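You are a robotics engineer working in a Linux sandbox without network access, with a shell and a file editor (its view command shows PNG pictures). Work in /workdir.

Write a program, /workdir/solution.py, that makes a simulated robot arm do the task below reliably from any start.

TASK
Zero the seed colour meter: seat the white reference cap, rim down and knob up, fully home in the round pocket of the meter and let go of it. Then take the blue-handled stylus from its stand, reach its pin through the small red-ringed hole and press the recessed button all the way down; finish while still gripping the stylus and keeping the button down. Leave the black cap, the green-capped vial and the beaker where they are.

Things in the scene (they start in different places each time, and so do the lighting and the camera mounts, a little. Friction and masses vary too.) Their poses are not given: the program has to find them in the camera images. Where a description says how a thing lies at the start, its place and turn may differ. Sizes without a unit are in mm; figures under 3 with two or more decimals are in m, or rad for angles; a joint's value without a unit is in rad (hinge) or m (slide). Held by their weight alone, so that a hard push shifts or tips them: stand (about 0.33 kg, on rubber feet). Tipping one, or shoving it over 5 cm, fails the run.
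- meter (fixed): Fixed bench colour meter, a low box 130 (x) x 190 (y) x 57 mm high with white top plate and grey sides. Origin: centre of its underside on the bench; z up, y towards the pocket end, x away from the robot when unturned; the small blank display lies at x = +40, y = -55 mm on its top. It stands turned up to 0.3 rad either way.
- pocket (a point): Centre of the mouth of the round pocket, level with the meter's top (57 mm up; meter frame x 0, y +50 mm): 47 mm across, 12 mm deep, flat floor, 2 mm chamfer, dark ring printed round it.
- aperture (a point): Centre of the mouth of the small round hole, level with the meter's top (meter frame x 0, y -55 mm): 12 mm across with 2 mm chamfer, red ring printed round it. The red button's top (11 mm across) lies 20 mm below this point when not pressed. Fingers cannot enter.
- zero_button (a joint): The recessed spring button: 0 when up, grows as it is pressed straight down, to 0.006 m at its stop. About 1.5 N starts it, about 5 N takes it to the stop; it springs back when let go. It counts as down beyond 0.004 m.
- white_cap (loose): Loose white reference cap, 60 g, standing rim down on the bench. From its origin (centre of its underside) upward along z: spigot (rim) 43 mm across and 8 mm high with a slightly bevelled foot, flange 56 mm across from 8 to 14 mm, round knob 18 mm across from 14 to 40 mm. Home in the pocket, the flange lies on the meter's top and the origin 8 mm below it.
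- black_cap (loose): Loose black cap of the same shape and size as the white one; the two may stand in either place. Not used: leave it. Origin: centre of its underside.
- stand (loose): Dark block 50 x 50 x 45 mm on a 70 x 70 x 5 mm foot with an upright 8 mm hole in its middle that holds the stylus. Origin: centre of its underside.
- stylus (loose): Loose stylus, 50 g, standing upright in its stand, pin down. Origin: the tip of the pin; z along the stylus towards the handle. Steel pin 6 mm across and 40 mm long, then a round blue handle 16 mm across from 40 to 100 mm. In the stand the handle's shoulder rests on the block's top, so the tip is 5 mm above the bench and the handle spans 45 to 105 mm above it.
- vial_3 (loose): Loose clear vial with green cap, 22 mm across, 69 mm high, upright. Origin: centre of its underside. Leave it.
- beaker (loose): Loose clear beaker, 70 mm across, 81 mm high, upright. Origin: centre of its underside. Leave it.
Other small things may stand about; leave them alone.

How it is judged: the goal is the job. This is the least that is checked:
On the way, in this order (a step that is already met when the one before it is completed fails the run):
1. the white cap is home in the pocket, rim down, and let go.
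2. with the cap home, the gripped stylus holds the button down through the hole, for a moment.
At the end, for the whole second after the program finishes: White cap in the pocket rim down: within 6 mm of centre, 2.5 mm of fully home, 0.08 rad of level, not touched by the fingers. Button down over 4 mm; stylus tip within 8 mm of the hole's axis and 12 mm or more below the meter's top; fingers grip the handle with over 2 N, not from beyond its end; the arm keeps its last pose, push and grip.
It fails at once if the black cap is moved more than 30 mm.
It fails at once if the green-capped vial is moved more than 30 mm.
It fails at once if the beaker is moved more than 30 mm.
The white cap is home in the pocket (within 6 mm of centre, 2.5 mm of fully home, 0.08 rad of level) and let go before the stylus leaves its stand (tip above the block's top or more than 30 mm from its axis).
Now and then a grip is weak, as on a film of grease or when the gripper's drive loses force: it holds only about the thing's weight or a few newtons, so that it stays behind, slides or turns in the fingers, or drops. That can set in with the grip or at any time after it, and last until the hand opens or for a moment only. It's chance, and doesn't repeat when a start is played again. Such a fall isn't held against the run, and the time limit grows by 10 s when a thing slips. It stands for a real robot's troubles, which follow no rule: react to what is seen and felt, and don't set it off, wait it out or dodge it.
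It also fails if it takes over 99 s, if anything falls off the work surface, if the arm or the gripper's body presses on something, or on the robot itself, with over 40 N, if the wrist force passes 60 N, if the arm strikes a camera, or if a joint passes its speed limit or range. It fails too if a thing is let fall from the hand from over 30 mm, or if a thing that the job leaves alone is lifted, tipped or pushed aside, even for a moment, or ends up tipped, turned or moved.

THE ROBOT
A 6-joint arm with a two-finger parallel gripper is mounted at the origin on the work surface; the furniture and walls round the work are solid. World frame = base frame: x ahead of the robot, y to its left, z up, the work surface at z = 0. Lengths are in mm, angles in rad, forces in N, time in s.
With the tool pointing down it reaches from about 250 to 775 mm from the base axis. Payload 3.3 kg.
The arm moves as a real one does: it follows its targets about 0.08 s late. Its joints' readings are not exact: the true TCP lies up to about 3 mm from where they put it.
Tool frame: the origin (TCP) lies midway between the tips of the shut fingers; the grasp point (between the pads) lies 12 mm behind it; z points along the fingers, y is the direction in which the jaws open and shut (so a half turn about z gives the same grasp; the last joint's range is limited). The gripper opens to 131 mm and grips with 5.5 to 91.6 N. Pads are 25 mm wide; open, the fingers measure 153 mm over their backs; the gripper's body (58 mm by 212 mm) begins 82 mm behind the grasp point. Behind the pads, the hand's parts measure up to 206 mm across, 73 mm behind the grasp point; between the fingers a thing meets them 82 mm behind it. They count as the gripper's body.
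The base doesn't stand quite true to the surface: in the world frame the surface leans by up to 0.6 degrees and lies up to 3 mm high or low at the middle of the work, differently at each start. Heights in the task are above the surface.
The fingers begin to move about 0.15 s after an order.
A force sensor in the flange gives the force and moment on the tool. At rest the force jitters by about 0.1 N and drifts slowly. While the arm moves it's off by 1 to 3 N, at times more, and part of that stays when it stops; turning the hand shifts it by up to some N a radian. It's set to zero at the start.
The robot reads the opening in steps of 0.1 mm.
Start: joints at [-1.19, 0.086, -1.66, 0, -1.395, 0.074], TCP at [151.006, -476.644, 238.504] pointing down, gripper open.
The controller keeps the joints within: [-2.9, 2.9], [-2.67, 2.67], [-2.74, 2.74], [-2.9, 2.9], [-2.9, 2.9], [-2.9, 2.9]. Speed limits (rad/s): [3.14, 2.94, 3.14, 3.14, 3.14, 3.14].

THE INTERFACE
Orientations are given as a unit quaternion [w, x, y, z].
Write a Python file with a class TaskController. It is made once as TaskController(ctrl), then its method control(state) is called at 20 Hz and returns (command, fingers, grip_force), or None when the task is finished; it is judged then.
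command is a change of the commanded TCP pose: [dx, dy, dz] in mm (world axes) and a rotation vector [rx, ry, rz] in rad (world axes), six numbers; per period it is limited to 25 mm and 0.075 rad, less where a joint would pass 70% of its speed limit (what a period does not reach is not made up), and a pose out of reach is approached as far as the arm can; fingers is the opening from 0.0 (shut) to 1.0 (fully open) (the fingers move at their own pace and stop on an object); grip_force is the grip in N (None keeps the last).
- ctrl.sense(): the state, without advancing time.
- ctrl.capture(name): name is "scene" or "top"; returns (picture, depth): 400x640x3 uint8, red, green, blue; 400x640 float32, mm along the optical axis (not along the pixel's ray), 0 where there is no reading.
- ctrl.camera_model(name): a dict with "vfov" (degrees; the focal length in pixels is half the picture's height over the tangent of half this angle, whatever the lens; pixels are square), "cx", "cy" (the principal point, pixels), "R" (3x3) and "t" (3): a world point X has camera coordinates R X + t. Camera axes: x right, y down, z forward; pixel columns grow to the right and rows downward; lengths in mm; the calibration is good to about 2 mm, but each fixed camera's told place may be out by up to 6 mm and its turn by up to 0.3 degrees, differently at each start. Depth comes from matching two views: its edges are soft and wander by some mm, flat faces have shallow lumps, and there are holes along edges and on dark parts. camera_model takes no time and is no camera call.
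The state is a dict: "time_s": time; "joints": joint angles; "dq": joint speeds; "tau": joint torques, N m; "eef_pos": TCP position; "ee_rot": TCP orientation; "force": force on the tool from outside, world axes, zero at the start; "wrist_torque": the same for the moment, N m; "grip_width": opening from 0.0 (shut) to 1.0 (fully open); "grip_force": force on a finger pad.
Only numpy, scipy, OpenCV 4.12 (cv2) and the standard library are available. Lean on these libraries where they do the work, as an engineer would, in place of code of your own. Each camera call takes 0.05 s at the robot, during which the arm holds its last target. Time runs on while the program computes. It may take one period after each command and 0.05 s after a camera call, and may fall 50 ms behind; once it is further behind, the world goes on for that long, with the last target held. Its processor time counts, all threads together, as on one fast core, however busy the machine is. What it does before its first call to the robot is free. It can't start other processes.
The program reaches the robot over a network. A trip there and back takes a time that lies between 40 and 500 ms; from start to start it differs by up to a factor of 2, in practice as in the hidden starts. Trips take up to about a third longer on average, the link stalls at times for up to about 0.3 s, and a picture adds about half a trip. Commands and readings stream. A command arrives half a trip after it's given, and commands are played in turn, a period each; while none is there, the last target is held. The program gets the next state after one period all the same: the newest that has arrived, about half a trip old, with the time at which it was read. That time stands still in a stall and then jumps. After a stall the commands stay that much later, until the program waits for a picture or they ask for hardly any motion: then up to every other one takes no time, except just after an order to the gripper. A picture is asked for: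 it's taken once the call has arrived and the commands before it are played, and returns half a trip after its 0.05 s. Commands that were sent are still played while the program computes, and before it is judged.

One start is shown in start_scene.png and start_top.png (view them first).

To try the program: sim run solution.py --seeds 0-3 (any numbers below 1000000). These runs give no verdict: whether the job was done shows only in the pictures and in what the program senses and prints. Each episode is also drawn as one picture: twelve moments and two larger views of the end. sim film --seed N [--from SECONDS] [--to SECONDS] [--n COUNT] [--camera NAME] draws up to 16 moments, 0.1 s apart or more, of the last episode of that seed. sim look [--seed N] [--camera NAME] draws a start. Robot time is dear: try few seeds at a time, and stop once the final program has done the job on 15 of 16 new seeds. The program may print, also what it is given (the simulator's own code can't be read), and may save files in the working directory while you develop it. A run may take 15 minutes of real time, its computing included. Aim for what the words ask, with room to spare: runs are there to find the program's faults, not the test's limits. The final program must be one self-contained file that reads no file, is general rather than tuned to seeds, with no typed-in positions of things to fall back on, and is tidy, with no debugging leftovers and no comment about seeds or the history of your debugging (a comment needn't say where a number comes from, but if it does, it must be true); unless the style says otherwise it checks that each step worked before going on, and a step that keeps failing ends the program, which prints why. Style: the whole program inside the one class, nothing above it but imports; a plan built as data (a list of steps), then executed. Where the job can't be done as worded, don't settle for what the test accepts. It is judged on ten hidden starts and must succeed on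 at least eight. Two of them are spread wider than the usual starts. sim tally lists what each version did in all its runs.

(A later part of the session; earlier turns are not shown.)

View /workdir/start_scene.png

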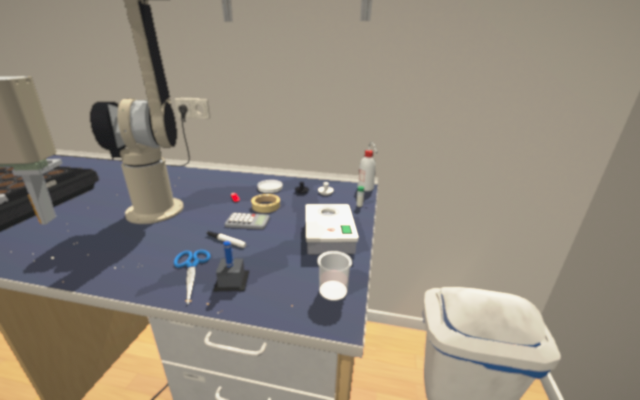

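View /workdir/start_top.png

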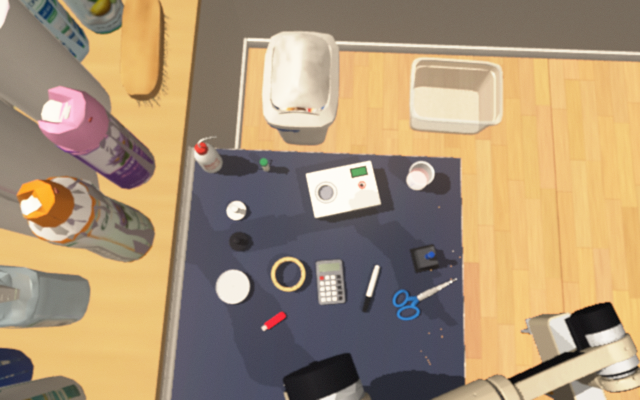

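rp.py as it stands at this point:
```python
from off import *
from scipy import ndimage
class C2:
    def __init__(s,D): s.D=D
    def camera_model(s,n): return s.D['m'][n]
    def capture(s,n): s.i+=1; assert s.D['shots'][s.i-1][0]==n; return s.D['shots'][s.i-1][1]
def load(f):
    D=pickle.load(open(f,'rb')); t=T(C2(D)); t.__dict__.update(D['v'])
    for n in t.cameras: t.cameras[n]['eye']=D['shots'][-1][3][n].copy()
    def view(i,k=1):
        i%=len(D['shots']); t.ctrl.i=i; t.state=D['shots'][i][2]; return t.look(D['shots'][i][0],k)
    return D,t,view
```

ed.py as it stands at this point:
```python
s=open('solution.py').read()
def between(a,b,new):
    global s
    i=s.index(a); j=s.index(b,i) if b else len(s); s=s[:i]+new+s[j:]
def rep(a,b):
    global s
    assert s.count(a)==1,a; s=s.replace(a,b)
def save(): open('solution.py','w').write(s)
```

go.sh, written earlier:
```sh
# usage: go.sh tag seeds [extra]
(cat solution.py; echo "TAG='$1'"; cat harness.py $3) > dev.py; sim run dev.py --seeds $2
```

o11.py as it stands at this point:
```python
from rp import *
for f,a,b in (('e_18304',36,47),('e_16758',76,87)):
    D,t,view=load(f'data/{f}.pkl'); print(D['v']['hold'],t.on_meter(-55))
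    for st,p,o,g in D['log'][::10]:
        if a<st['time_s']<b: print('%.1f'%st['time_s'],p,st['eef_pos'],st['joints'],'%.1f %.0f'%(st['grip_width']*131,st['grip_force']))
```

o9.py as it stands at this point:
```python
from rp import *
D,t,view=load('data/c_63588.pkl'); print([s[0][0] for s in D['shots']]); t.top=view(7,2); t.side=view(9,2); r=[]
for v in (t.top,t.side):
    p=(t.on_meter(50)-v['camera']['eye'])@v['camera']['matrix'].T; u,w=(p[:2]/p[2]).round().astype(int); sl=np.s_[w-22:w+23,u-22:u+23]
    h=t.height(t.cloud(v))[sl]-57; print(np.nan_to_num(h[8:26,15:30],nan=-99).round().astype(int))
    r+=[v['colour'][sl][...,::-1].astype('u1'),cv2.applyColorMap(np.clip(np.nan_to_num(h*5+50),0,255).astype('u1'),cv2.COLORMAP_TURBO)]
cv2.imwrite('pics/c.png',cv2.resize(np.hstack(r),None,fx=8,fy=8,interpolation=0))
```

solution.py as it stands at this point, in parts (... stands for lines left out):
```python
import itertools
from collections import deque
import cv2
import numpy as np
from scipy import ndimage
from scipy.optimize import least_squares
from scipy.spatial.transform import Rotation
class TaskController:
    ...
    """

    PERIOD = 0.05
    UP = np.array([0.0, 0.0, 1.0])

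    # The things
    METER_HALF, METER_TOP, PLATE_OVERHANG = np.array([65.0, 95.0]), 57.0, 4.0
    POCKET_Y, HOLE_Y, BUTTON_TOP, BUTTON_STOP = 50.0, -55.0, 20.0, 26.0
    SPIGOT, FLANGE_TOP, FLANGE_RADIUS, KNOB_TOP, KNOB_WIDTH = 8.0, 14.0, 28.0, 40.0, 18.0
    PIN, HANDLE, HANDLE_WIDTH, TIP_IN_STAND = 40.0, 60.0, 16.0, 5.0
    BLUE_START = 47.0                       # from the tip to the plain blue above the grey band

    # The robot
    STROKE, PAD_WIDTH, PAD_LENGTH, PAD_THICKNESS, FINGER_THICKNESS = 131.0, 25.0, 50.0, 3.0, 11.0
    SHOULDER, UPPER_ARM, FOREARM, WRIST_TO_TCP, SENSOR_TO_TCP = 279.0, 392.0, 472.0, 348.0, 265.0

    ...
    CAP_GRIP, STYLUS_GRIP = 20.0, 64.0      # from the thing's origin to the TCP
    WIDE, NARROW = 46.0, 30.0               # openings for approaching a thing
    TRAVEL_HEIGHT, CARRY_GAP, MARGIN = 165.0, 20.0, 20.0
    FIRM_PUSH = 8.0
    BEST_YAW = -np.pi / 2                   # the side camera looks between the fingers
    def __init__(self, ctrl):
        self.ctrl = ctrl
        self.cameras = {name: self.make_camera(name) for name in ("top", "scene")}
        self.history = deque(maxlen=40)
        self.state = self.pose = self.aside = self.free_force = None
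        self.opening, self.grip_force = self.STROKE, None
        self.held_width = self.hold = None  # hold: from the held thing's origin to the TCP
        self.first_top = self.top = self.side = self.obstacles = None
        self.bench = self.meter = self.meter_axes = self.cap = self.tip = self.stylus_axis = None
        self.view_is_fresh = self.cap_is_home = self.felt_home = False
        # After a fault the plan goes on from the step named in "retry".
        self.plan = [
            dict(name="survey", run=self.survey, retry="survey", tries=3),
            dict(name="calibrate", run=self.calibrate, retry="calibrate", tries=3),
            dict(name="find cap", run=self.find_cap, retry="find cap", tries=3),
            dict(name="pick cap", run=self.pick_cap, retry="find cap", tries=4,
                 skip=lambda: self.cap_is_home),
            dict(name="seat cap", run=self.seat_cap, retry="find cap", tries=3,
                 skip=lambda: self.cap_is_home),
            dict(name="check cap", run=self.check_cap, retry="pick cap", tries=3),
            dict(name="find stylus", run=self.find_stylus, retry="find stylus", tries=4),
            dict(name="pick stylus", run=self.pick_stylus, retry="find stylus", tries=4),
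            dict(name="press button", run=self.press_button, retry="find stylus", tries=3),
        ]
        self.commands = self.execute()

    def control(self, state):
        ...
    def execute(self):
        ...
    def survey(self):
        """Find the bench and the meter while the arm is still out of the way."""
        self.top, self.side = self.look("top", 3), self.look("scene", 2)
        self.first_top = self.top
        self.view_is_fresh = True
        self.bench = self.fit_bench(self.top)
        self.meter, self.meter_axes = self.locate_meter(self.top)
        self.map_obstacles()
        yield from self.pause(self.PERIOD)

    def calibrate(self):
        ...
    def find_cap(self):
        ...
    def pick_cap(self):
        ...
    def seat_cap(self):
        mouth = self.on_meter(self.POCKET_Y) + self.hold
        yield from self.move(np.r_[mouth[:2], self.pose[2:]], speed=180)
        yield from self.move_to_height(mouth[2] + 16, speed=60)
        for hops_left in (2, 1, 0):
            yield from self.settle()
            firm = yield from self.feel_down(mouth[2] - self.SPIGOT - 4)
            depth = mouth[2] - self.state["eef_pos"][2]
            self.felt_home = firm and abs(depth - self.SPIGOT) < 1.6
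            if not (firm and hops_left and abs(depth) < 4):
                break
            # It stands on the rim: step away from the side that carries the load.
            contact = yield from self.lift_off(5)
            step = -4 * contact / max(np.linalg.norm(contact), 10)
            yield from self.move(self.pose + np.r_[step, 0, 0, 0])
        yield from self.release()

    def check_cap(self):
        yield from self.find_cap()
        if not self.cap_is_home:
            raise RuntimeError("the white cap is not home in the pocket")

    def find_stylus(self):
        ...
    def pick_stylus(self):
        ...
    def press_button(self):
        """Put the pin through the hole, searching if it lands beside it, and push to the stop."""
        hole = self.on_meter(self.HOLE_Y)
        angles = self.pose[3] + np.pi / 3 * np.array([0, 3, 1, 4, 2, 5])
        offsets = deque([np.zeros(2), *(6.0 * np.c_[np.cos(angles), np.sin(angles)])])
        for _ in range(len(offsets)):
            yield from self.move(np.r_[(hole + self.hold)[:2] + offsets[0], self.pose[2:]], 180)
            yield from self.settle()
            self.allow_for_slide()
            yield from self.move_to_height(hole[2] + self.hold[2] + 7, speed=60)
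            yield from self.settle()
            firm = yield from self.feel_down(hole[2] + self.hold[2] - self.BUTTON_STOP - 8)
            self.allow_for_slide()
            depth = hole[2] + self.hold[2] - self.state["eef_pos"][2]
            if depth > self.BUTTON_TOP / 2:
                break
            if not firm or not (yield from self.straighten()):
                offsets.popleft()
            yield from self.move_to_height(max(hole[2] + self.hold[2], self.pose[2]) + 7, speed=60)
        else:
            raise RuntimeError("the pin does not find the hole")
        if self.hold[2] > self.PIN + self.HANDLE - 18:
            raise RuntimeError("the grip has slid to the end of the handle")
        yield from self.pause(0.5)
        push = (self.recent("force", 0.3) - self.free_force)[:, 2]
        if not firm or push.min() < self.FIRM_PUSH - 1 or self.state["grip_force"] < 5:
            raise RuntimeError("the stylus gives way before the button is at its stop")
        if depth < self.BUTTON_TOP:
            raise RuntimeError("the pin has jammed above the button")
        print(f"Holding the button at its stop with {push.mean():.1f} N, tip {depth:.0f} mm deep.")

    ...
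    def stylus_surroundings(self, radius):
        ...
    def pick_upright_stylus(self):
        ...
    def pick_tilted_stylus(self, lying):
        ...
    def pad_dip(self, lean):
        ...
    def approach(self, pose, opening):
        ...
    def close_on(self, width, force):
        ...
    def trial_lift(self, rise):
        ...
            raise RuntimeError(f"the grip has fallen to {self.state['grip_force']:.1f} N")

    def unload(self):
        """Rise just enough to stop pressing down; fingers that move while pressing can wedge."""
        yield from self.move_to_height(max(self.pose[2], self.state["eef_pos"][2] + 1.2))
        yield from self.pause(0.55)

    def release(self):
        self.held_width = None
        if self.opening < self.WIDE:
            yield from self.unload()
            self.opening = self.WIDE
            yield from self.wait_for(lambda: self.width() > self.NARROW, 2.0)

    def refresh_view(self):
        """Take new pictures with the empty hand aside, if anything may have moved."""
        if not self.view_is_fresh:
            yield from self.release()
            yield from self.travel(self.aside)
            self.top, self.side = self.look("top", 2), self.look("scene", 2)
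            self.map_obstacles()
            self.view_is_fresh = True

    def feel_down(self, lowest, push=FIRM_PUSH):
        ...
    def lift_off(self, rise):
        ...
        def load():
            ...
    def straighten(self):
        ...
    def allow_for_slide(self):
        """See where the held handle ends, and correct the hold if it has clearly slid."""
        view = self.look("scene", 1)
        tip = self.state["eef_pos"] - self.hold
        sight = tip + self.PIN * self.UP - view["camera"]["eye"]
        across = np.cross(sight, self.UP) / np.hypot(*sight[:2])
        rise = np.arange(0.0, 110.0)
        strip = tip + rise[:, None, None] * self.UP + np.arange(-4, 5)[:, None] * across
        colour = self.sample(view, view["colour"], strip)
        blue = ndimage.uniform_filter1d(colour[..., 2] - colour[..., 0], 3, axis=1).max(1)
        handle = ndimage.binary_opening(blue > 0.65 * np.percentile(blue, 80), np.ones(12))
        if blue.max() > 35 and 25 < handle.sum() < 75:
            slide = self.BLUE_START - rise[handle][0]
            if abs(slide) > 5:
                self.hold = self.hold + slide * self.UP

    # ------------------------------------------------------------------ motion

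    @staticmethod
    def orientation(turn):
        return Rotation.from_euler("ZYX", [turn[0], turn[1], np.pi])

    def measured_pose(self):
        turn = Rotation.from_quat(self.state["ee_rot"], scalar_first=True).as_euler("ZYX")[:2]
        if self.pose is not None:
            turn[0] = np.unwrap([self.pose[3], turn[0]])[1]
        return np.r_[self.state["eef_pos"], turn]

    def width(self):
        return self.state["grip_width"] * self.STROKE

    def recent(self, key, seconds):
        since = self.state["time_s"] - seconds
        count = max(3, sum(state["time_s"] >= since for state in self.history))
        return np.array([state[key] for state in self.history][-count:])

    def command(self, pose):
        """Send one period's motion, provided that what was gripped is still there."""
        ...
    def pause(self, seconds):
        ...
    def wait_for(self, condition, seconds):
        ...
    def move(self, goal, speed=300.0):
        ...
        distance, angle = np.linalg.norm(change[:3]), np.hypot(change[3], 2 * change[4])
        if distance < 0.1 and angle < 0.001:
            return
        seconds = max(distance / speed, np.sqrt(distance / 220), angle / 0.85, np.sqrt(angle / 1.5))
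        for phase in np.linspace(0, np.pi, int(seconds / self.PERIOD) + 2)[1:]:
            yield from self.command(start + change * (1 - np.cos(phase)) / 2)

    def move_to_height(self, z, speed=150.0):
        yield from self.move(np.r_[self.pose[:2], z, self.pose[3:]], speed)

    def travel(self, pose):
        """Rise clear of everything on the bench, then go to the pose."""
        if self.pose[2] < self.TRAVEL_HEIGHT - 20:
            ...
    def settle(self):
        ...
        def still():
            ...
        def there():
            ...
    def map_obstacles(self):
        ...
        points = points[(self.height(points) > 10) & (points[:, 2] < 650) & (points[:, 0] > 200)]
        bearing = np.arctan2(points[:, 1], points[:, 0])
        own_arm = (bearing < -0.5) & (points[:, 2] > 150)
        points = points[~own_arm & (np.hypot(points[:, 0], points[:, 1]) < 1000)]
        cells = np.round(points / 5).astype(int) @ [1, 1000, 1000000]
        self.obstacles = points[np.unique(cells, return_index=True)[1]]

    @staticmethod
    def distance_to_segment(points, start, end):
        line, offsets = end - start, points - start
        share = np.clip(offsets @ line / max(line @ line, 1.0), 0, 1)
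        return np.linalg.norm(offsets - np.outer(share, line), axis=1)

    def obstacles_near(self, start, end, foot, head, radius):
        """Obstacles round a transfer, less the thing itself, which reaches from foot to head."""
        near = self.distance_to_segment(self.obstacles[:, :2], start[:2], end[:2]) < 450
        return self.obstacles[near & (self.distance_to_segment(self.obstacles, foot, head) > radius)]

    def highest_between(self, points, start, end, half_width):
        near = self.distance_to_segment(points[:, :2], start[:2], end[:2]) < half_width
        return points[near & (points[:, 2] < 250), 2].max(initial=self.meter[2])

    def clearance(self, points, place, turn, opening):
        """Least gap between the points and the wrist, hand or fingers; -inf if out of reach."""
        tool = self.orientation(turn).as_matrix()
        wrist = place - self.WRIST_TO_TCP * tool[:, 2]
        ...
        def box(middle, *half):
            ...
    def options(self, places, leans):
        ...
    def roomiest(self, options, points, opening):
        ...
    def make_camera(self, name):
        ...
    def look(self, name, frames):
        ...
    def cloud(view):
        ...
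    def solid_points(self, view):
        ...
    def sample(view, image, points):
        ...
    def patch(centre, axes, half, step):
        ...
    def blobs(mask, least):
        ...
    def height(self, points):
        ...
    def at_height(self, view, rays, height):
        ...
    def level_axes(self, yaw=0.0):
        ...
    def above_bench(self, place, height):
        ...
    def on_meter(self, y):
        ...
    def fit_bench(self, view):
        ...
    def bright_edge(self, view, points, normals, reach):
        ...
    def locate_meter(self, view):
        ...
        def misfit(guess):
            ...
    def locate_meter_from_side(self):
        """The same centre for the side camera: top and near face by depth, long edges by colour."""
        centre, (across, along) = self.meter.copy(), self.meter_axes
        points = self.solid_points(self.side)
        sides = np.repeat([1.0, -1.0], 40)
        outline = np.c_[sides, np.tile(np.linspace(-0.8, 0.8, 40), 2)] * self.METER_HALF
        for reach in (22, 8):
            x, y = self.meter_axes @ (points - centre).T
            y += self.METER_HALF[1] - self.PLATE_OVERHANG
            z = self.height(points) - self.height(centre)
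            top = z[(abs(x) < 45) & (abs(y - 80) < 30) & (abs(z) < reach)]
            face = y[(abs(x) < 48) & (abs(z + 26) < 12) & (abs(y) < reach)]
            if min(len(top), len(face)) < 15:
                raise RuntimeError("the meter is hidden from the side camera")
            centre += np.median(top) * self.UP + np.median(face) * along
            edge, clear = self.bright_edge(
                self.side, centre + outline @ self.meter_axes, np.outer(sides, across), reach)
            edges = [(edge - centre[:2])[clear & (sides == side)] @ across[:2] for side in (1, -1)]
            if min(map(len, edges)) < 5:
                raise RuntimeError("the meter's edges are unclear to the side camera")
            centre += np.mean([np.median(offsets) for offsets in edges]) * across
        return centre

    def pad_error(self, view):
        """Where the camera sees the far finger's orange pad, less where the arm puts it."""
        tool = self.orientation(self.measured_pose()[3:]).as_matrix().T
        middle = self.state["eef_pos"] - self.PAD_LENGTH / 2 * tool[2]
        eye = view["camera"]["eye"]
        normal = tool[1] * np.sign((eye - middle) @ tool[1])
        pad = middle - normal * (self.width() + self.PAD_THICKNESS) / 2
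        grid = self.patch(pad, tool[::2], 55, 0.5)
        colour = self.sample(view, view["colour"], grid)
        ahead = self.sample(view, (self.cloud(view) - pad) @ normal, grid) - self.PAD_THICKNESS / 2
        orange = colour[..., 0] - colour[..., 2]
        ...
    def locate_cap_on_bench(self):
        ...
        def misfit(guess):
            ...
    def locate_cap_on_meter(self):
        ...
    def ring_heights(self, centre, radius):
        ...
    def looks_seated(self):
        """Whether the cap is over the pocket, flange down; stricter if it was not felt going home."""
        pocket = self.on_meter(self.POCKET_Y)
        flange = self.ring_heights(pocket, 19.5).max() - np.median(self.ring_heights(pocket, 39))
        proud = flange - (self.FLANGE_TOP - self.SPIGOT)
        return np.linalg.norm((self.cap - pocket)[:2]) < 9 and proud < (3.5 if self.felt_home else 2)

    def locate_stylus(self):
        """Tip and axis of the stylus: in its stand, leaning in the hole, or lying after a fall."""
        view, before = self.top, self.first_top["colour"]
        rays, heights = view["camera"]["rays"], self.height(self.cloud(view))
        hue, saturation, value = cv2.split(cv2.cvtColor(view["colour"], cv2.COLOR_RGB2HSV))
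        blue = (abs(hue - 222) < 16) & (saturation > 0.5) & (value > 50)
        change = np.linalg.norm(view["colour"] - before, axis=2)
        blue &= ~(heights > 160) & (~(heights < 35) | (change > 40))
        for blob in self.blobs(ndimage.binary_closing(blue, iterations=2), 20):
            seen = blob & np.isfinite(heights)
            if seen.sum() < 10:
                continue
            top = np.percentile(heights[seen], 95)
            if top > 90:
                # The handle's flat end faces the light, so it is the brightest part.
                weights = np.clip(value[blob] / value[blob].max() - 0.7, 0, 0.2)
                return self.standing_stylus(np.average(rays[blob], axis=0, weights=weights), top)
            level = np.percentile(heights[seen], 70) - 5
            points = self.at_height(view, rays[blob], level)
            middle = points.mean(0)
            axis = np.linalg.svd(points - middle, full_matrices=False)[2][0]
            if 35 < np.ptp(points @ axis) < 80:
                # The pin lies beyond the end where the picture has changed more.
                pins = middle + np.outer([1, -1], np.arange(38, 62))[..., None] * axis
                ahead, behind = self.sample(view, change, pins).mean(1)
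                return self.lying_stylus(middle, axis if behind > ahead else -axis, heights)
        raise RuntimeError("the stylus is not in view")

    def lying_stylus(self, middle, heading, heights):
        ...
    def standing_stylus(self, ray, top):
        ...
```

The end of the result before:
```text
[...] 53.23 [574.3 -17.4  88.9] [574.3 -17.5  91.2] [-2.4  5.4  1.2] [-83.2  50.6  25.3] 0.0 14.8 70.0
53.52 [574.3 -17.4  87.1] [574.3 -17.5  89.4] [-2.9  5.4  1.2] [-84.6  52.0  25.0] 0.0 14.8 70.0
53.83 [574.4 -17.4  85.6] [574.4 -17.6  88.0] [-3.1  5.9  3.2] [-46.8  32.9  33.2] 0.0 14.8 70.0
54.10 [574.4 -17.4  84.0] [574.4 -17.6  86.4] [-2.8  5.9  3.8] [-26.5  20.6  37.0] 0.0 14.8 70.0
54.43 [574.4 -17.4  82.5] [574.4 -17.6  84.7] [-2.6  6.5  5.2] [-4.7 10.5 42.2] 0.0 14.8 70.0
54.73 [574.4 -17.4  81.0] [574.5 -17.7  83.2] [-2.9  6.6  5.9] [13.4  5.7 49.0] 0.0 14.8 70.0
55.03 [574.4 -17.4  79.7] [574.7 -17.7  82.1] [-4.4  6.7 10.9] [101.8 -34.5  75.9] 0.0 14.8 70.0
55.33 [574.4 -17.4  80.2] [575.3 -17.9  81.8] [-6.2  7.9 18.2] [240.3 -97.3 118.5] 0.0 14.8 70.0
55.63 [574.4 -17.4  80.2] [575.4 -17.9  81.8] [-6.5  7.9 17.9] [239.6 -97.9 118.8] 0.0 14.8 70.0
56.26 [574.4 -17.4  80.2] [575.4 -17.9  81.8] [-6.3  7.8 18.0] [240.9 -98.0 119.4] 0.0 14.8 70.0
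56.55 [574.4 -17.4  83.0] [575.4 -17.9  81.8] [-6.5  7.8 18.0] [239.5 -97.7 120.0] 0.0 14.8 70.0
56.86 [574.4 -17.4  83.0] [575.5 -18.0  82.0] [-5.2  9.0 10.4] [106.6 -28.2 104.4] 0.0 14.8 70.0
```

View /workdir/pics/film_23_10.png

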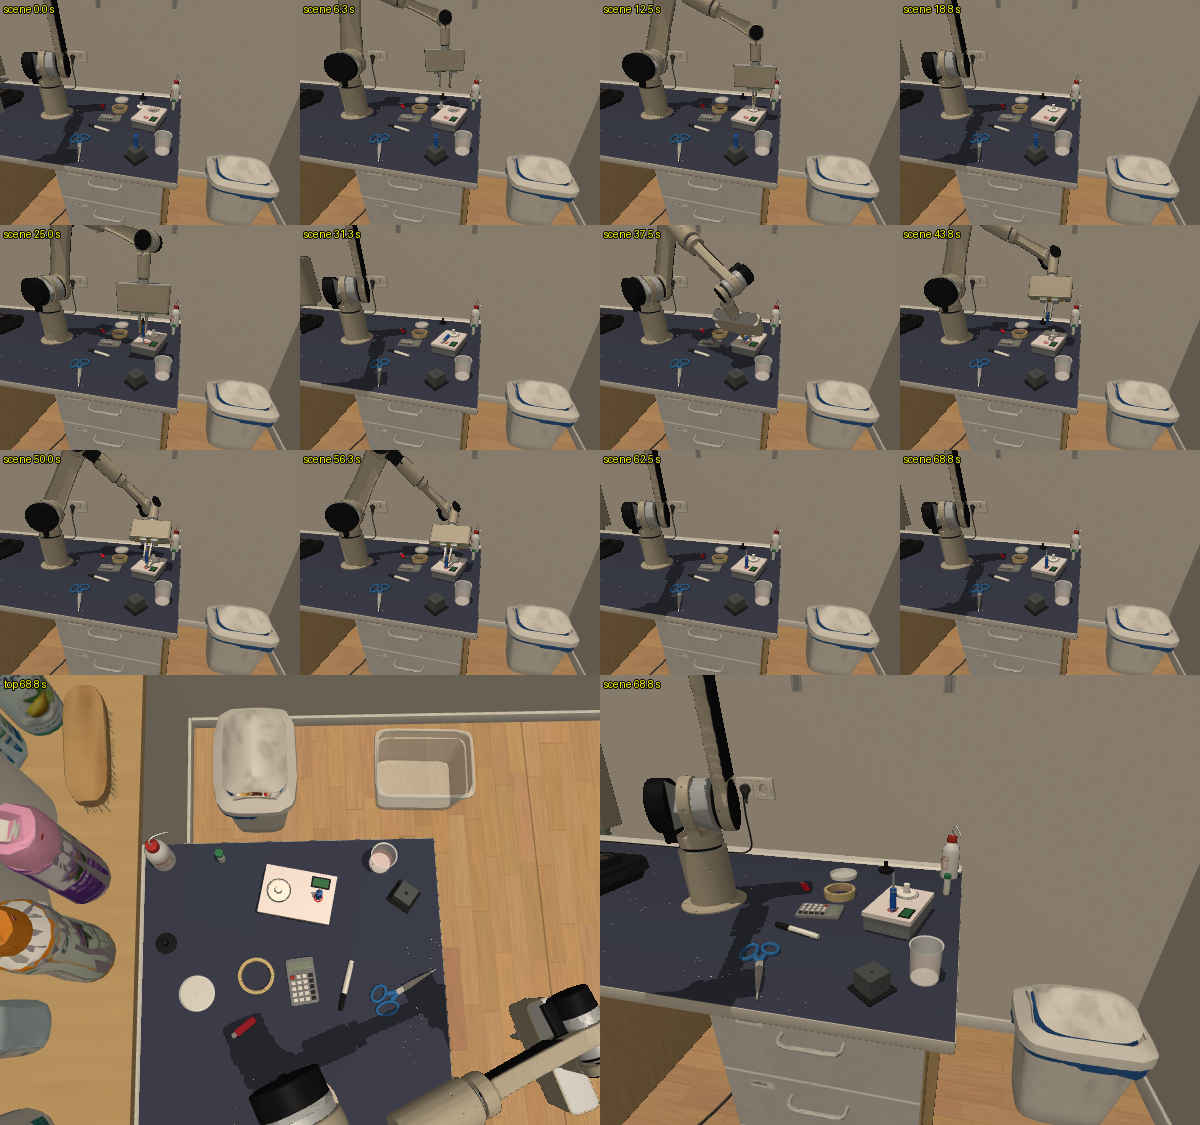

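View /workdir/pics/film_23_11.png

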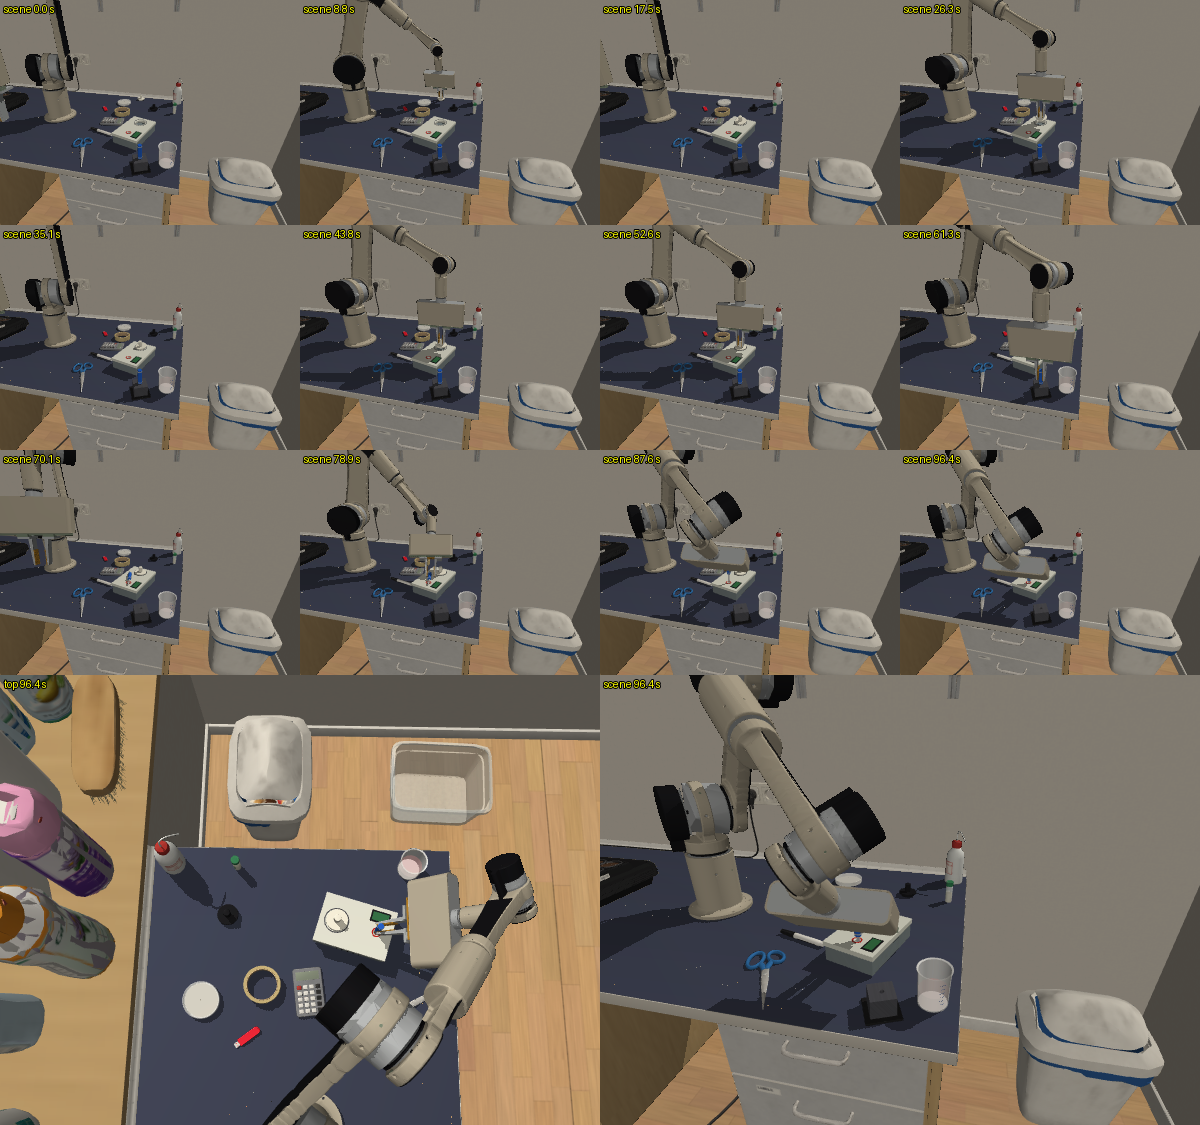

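```bash
cd /workdir; cat > o12.py <<'E'
from rp import *
out=[]
for f in ['d_37739']+[x[5:-4] for x in sorted(glob.glob('data/e_*'))]:
    D,t,view=load(f'data/{f}.pkl'); t.first_top=view(0,3); fs=view(3,2); n=''.join(s[0][0] for s in D['shots'])
    for i in range(7,len(n)-3):
        if n[i:i+4]!='ttss': continue
        t.top=view(i,2); t.side=view(i+2,2)
        try: tip,ax=t.locate_stylus()
        except RuntimeError as e: print(f,i,e); continue
        if ax[2]>.8: continue
        mid=tip+70*ax; ac=np.cross(t.UP,ax); g=t.patch(mid,np.array([ac,ax]),90,.5)[100:260]; r=[]; s=''
        for v,b in((t.top,t.first_top),(t.side,fs)):
            r+=[t.sample(v,v['colour'],g),t.sample(v,128+2*(v['colour']-b['colour']),g)]
            d=(v['colour']-b['colour']).mean(2); pins=mid+np.outer([-1,1],np.arange(40,64))[...,None]*ax
            c,l,rr=[t.sample(v,d,pins+k*ac) for k in(0,-8,8)]; s+=str(np.median(c-(l+rr)/2,1))
        h=np.nan_to_num(t.height(t.cloud(t.top))-t.height(t.cloud(t.first_top))); r.append(np.dstack([t.sample(t.top,60+10*h,g)]*3))
        print(f,i,ax,s,t.sample(t.top,h,pins).mean(1)); out.append(np.clip(np.hstack(r),0,255).astype('u1')[...,::-1])
D,t,view=load('data/e_16758.pkl'); r=[]
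for v in(view(0,3),view(3,2),view(7,2),view(11,2),view(15,2)):
    a=t.sample(v,v['colour'],t.patch(t.meter,t.meter_axes,120,2/3)).astype('u1')[:361,:361,::-1].copy();cv2.rectangle(a,(38,83),(322,277),(255,0,0)); cv2.circle(a,(255,180),38,(255,0,0)); r.append(a)
cv2.imwrite('pics/c.png',np.vstack(out+[np.hstack(r)]))
E
python3 o12.py
```

View /workdir/pics/c.png

```text
d_37739 17 [0.11 0.99 0.01] [110.73   0.05][58.22 -0.18] [ 4.18 -0.95]
d_37739 21 [0.11 0.99 0.01] [110.57   0.01][0.8  0.08] [ 4.5  -0.03]
e_16758 21 [-0.23  0.97 -0.  ] [58.91  0.02][27.46 -1.05] [8.9  2.07]
e_18304 13 [-0.22 -0.97 -0.01] [  9.72 -16.2 ][ 11.94 -23.26] [17.97  4.49]
e_18304 17 [-0.21 -0.98 -0.01] [ 12.   -17.24][-16.84   7.97] [15.47  3.39]
e_18304 21 [-0.37  0.93  0.01] [-18.74 -16.84][1.46 1.99] [-0.58 -2.32]
e_28674 13 [ 0.56  0.83 -0.  ] [94.08 -0.06][4.35 0.14] [ 5.63 -1.94]
e_28674 17 [ 0.56  0.83 -0.  ] [93.56 -0.13][1.02 0.23] [6.81 1.14]
e_63588 13 [ 0.45  0.89 -0.  ] [121.39   0.47][47.48 -0.37] [ 7.8 -1.3]
e_63588 17 [ 0.45  0.89 -0.  ] [120.38   0.5 ][-0.16  0.19] [7.21 0.84]
e_7978 13 [0.54 0.84 0.01] [91.14  0.03][39.72  0.05] [ 6.9  -0.43]
e_7978 17 [0.54 0.84 0.01] [92.01  0.14][-0.    0.06] [ 6.04 -2.  ]
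```

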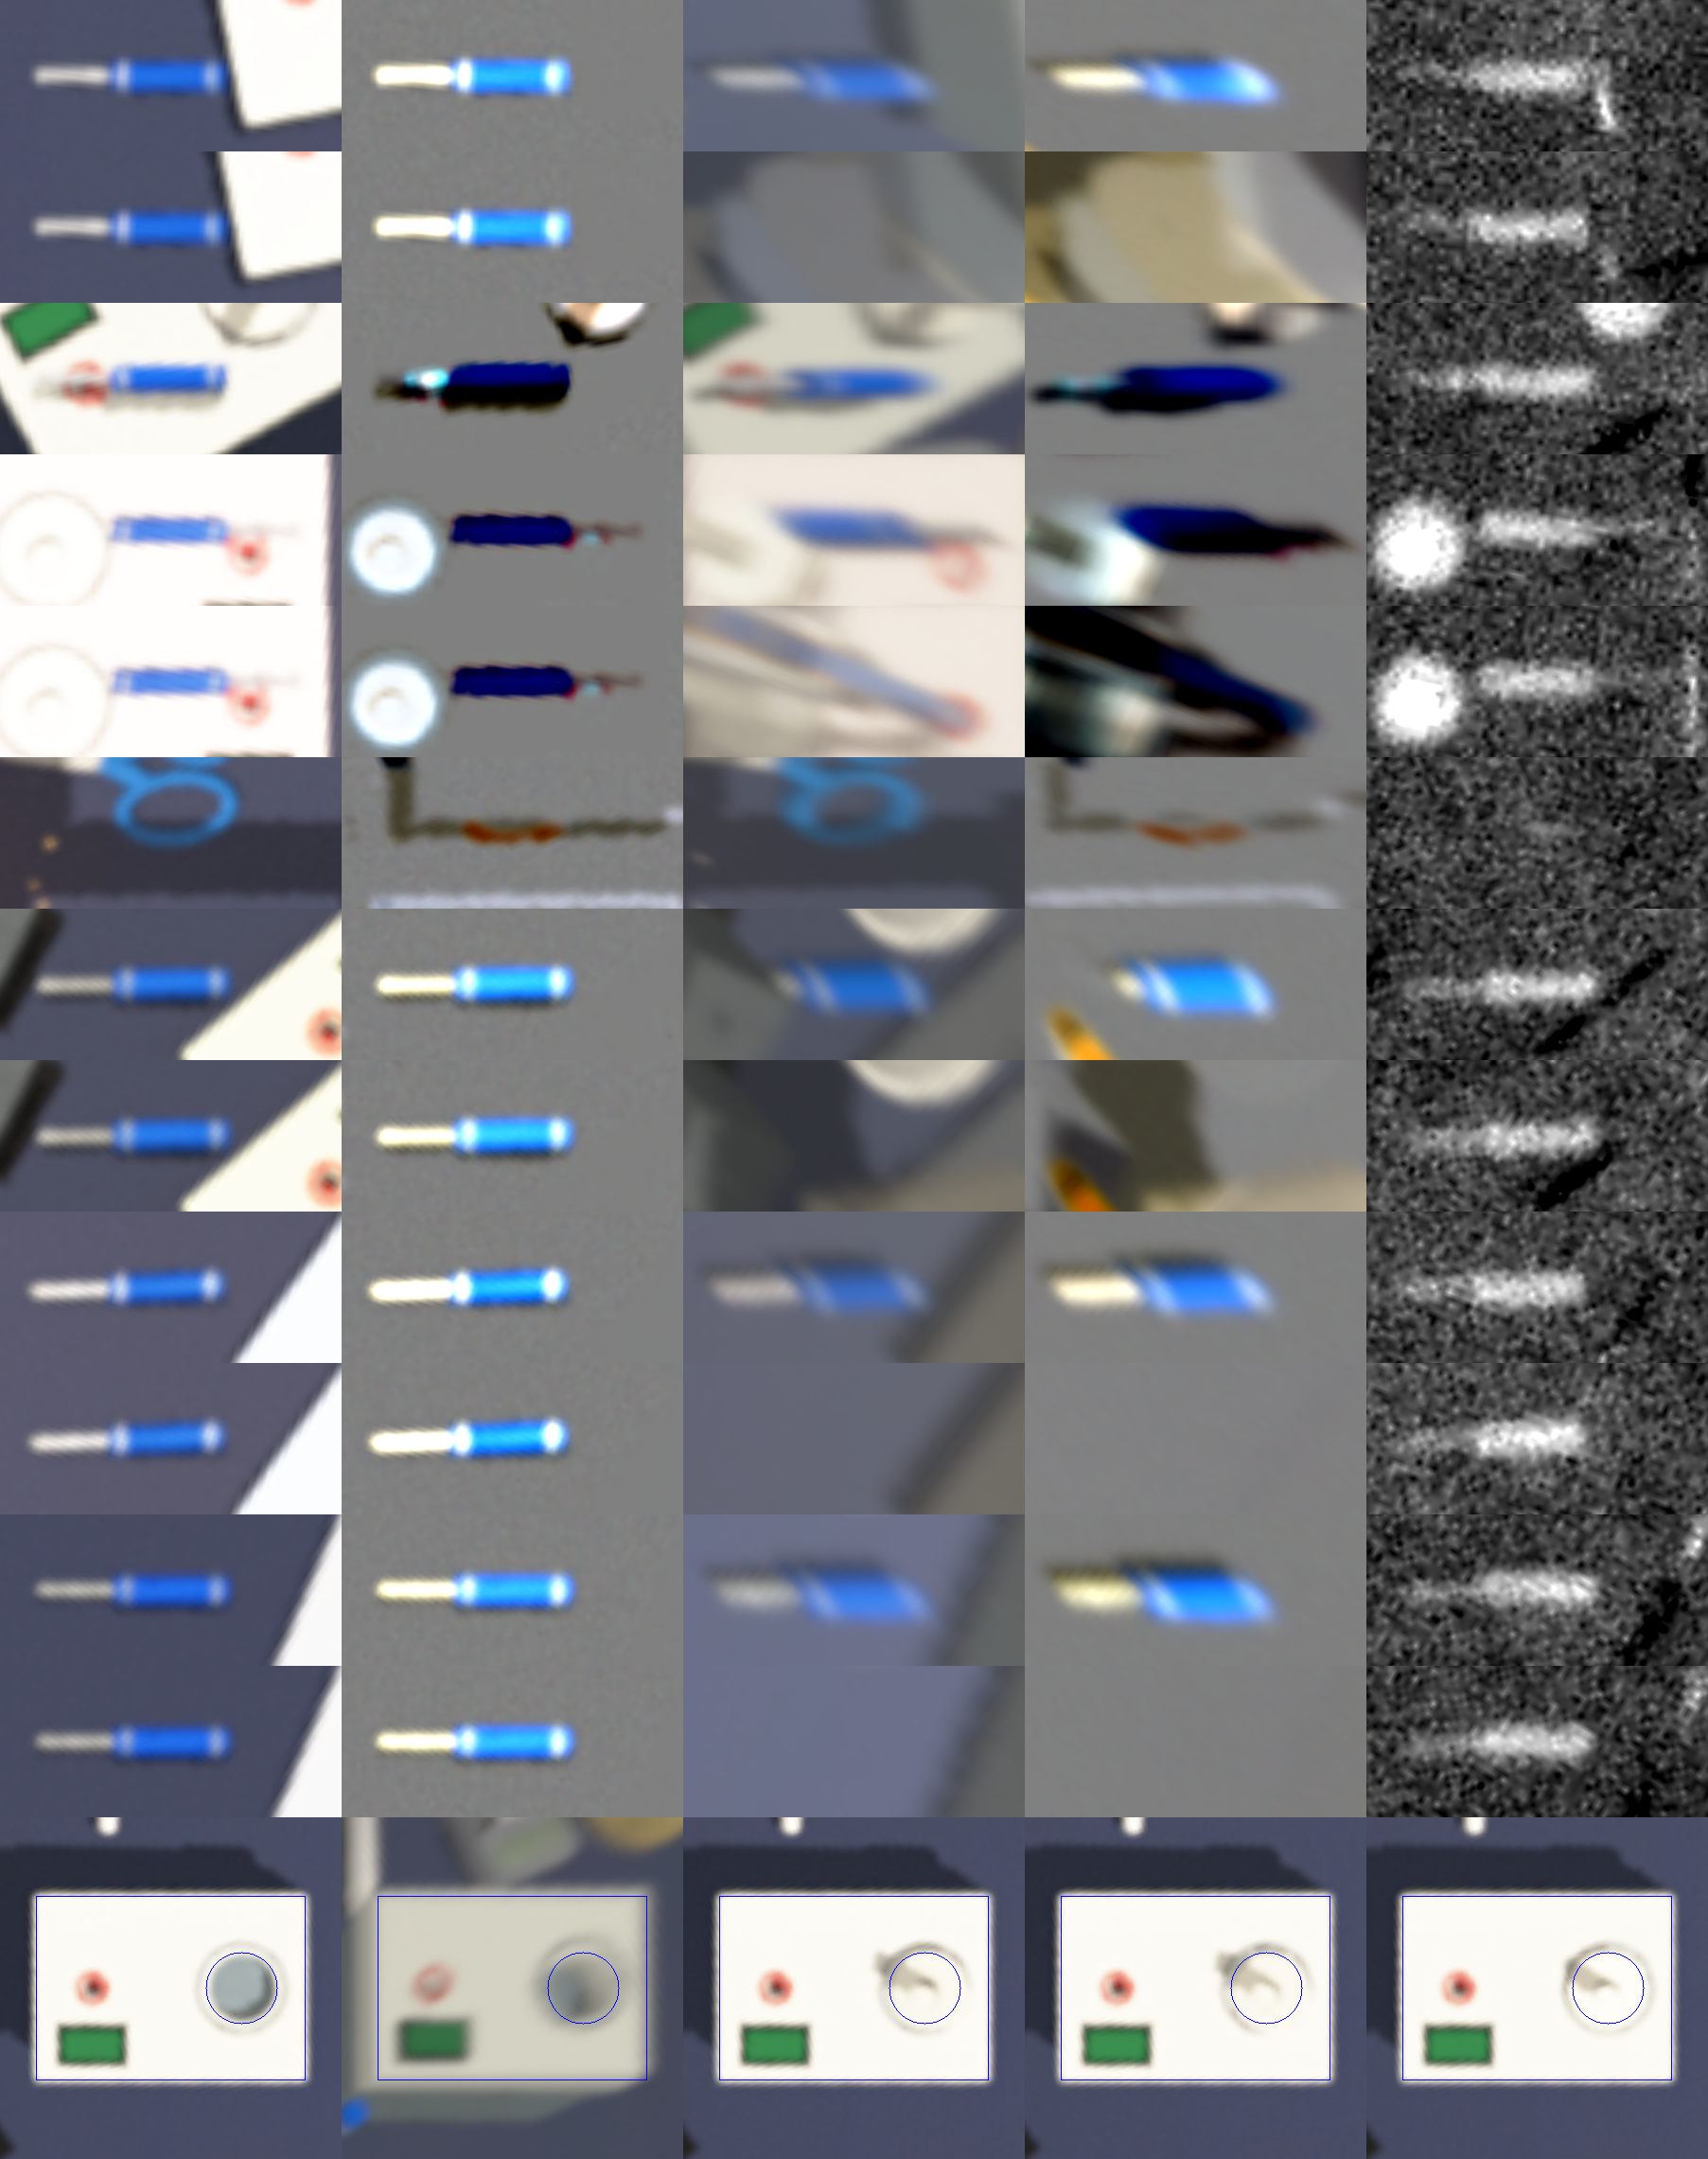

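```bash
cd /workdir; python3 - <<'E'
from ed import *
rep("        self.first_top = self.top\n","")
rep("self.first_top = self.top = self.side","self.reference = self.top = self.side")
rep('''is not home in the pocket")
''','''is not home in the pocket")
        self.reference = self.top
''')
between("    def locate_stylus","        for blob in self.blobs(ndimage.binary_closing",'''    @staticmethod
    def blue(view):
        hue, saturation, value = cv2.split(cv2.cvtColor(view["colour"], cv2.COLOR_RGB2HSV))
        return (abs(hue - 220) < 20) & (saturation > 0.5) & (value > 50)

    def locate_stylus(self):
        """Tip and axis of the stylus: in its stand, leaning in the hole, or lying after a fall."""
        view = self.top
        rays, heights = view["camera"]["rays"], self.height(self.cloud(view))
        change = np.linalg.norm(view["colour"] - self.reference["colour"], axis=2)
        # Blue things that lay on the bench while the stylus was still in its stand are not it.
        clutter = ndimage.binary_dilation(self.blue(self.reference), iterations=2) & (heights < 35)
        blue, value = self.blue(view) & ~clutter & ~(heights > 160), view["colour"][..., 2]
''')
rep('''for offsets in edges]) * across
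        return centre
''','''for offsets in edges]) * across
        # A brightly lit side of the plate shifts its edge, so the ring and the display vote too.
        votes = [0.0]
        for spot, tint in (((0, self.HOLE_Y), (1, -1, 0)), (self.DISPLAY, (-1, 1, 0))):
            mark = centre + spot @ self.meter_axes
            grid = self.patch(mark, self.meter_axes, 30, 0.5)
            strength = self.sample(self.side, self.side["colour"], grid) @ tint
            strength -= np.median(strength)
            weights = np.clip(strength / max(strength.max(), 1) - 0.3, 1e-9, 0.3)
            seen = np.average(grid.reshape(-1, 3), axis=0, weights=weights.ravel())
            sideways = np.cross(mark - self.side["camera"]["eye"], self.UP)
            votes.append((seen - mark) @ sideways / (across @ sideways))
        return centre + np.median(votes) * across
''')
rep("-55.0, 20.0, 26.0\n","-55.0, 20.0, 26.0\n    DISPLAY = (40.0, -55.0)\n")
rep('''        view = self.look("scene", 1)
        tip =''','''        if abs(self.pose[4]) > 0.5:
            return      # fingers that come from the side hide the handle's end
        view = self.look("scene", 1)
        tip =''')
rep("        if depth < self.BUTTON_TOP:\n","        if depth < self.BUTTON_TOP - 2:\n")
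between('''        yield from self.move_to_height(max(self.pose[2], self.state["eef_pos"][2] + 1.2))''','    def release','''        start = self.state["eef_pos"][2]
        yield from self.move_to_height(max(self.pose[2], start + 1.5))
        yield from self.pause(0.3)
        for _ in range(20):
            if self.state["eef_pos"][2] > start + 0.3:
                break
            yield from self.command(self.pose + [0, 0, 0.12, 0, 0])

''')
rep("def move_to_height(self, z, speed=150.0)","def move_to_height(self, z, speed=120.0)")
rep('''            yield from self.release()
            yield from self.travel(self.aside)
''','''            yield from self.release()
            yield from self.travel(self.aside)
            yield from self.pause(0.2)
''')
save()
E
cat > o13.py <<'E'
from rp import *
import solution
md=np.median
def m2(a,*k,**kw):
    if isinstance(a,list) and len(a)==3: print(np.array(a),end=' ')
    return md(a,*k,**kw)
np.median=m2
for f in sorted(glob.glob('data/[bcde]_*')):
    D,t,view=load(f); t.top=view(0,3); t.side=view(3,2); t.meter,t.meter_axes=t.locate_meter(t.top); t.locate_meter_from_side(); t.reference=t.top; print(f,t.locate_stylus()[0])
D,t,view=load('data/e_18304.pkl'); t.reference=view(7,2)
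for i in(13,21):
    t.top=view(i,2)
    try: print(t.locate_stylus())
    except RuntimeError as e: print(e)
E
python3 o13.py;  (echo "CAPD,STYD=0,60"; cat inj2.py) > i.py; sh go.sh f 10-11 i.py
```

```text
[ 0.   -0.74 -0.49] data/b_1138.pkl [ 437.24 -182.82    9.39]
[ 0.   -0.43 -0.58] data/b_29447.pkl [ 519.69 -320.68    1.82]
[ 0.   -0.61  0.01] data/b_39485.pkl [ 567.69 -244.53    0.49]
[ 0.    0.58 -0.23] data/b_52885.pkl [ 547.55 -311.41    8.57]
[0.   0.32 0.01] data/b_63588.pkl [ 424.63 -304.52    6.7 ]
[ 0.   -0.93 -1.12] data/b_7978.pkl [ 465.62 -276.17    3.73]
[0.   1.79 0.23] data/c_1017.pkl [ 427.87 -312.58    4.1 ]
[ 0.    0.28 -0.04] data/c_63588.pkl [ 422.01 -304.29    7.65]
[ 0.   -1.69 -1.81] data/d_37739.pkl [ 442.67 -292.4     5.07]
[ 0.   -1.94 -1.61] data/d_39577.pkl [ 494.69 -193.67    2.81]
[ 0.   -3.22 -3.4 ] data/e_16758.pkl [ 563.08 -312.41    4.72]
[ 0.   -1.34 -1.25] data/e_18304.pkl [ 545.51 -288.1     3.88]
[ 0.   -0.39 -0.22] data/e_28674.pkl [ 516.25 -204.71    4.08]
[ 0.    0.28 -0.04] data/e_63588.pkl [ 422.01 -304.29    7.73]
[ 0.   -0.9  -1.09] data/e_7978.pkl [ 463.9  -273.58    3.55]
(array([516.94, -77.07,  65.77]), array([0.22, 0.97, 0.01]))
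the stylus is not in view
seed 10: ran (63.8 s, 0.15 s of it while the program computed)
  peaks (forces smoothed over 0.04 s; joint_speed as a share of its limit): {'wrist_N': 18.88, 'joint_speed': 0.7}
  printed:
      1.6 s  survey: done
      4.3 s  calibrate: done
      4.3 s  find cap: done
     10.5 s  pick cap: done
       feel True above lowest 4.7 side [0. 0.] F [-3.8 -0.6 19.1] pose [558.1, 50.97, 69.19, -1.57, 0.0]
     19.2 s  seat cap: done
       seat [-0.9 -2.6 -8. ] [4.3 5.5 5.5] True
     22.4 s  check cap: done
     22.4 s  find stylus: done
       stylus [ 544.2 -287.8    3.9] [0. 0. 1.]
     30.1 s  pick stylus: done
       INJECT drop 16.0
     31.8 s  press button: it slipped out of the fingers
     35.2 s  find stylus: done
       stylus [542.  -83.8  65.5] [-0.    1.    0.01]
       feel True above lowest 2.9 side [-0.4  0.5] F [-4.5  3.5 14.1] pose [541.5, -19.29, 63.56, -1.57, -0.71]
     52.9 s  pick stylus: done
       feel True above lowest 7.6 side [ 0.2 -0.2] F [ 0.7 -0.2 17.5] pose [535.64, -54.66, 94.44, -1.57, 0.85]
    Holding the button at its stop with 17.7 N, tip 26 mm deep.
     62.3 s  press button: done
    data/f_18304.pkl
seed 11: ran (63.86 s, 0.2 s of it while the program computed)
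  peaks (forces smoothed over 0.04 s; joint_speed as a share of its limit): {'wrist_N': 23.77, 'joint_speed': 0.7}
  printed:
      1.4 s  survey: done
      4.0 s  calibrate: done
      4.0 s  find cap: done
     10.5 s  pick cap: done
       feel True above lowest 4.1 side [0.1 1.4] F [-6.4  1.4 17.9] pose [501.43, -69.65, 70.23, -1.57, 0.3]
     22.6 s  seat cap: done
       seat [ 0.6 -2.5 -8. ] [5.4 5.5 5.2] True
     25.4 s  check cap: done
     25.4 s  find stylus: done
       stylus [ 559.9 -311.5    4.7] [0. 0. 1.]
     32.7 s  pick stylus: done
       INJECT drop 16.0
     34.1 s  press button: it slipped out of the fingers
     37.2 s  find stylus: done
       stylus [ 478.7 -188.6   64.2] [-0.32  0.95 -0.  ]
       feel True above lowest 0.5 side [-0.5 -0. ] F [-7.8 10.2 19.5] pose [457.99, -127.9, 59.49, -1.25, -0.72]
     53.0 s  pick stylus: done
       feel True above lowest 7.6 side [0. 0.] F [ 0.4  0.1 18.1] pose [470.55, -170.46, 91.42, -1.57, 0.85]
    Holding the button at its stop with 18.2 N, tip 26 mm deep.
     62.4 s  press button: done
    data/f_16758.pkl
seed 10 drawn, picture: /workdir/pics/film_27_10.png
seed 11 drawn, picture: /workdir/pics/film_27_11.png
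2 run
```

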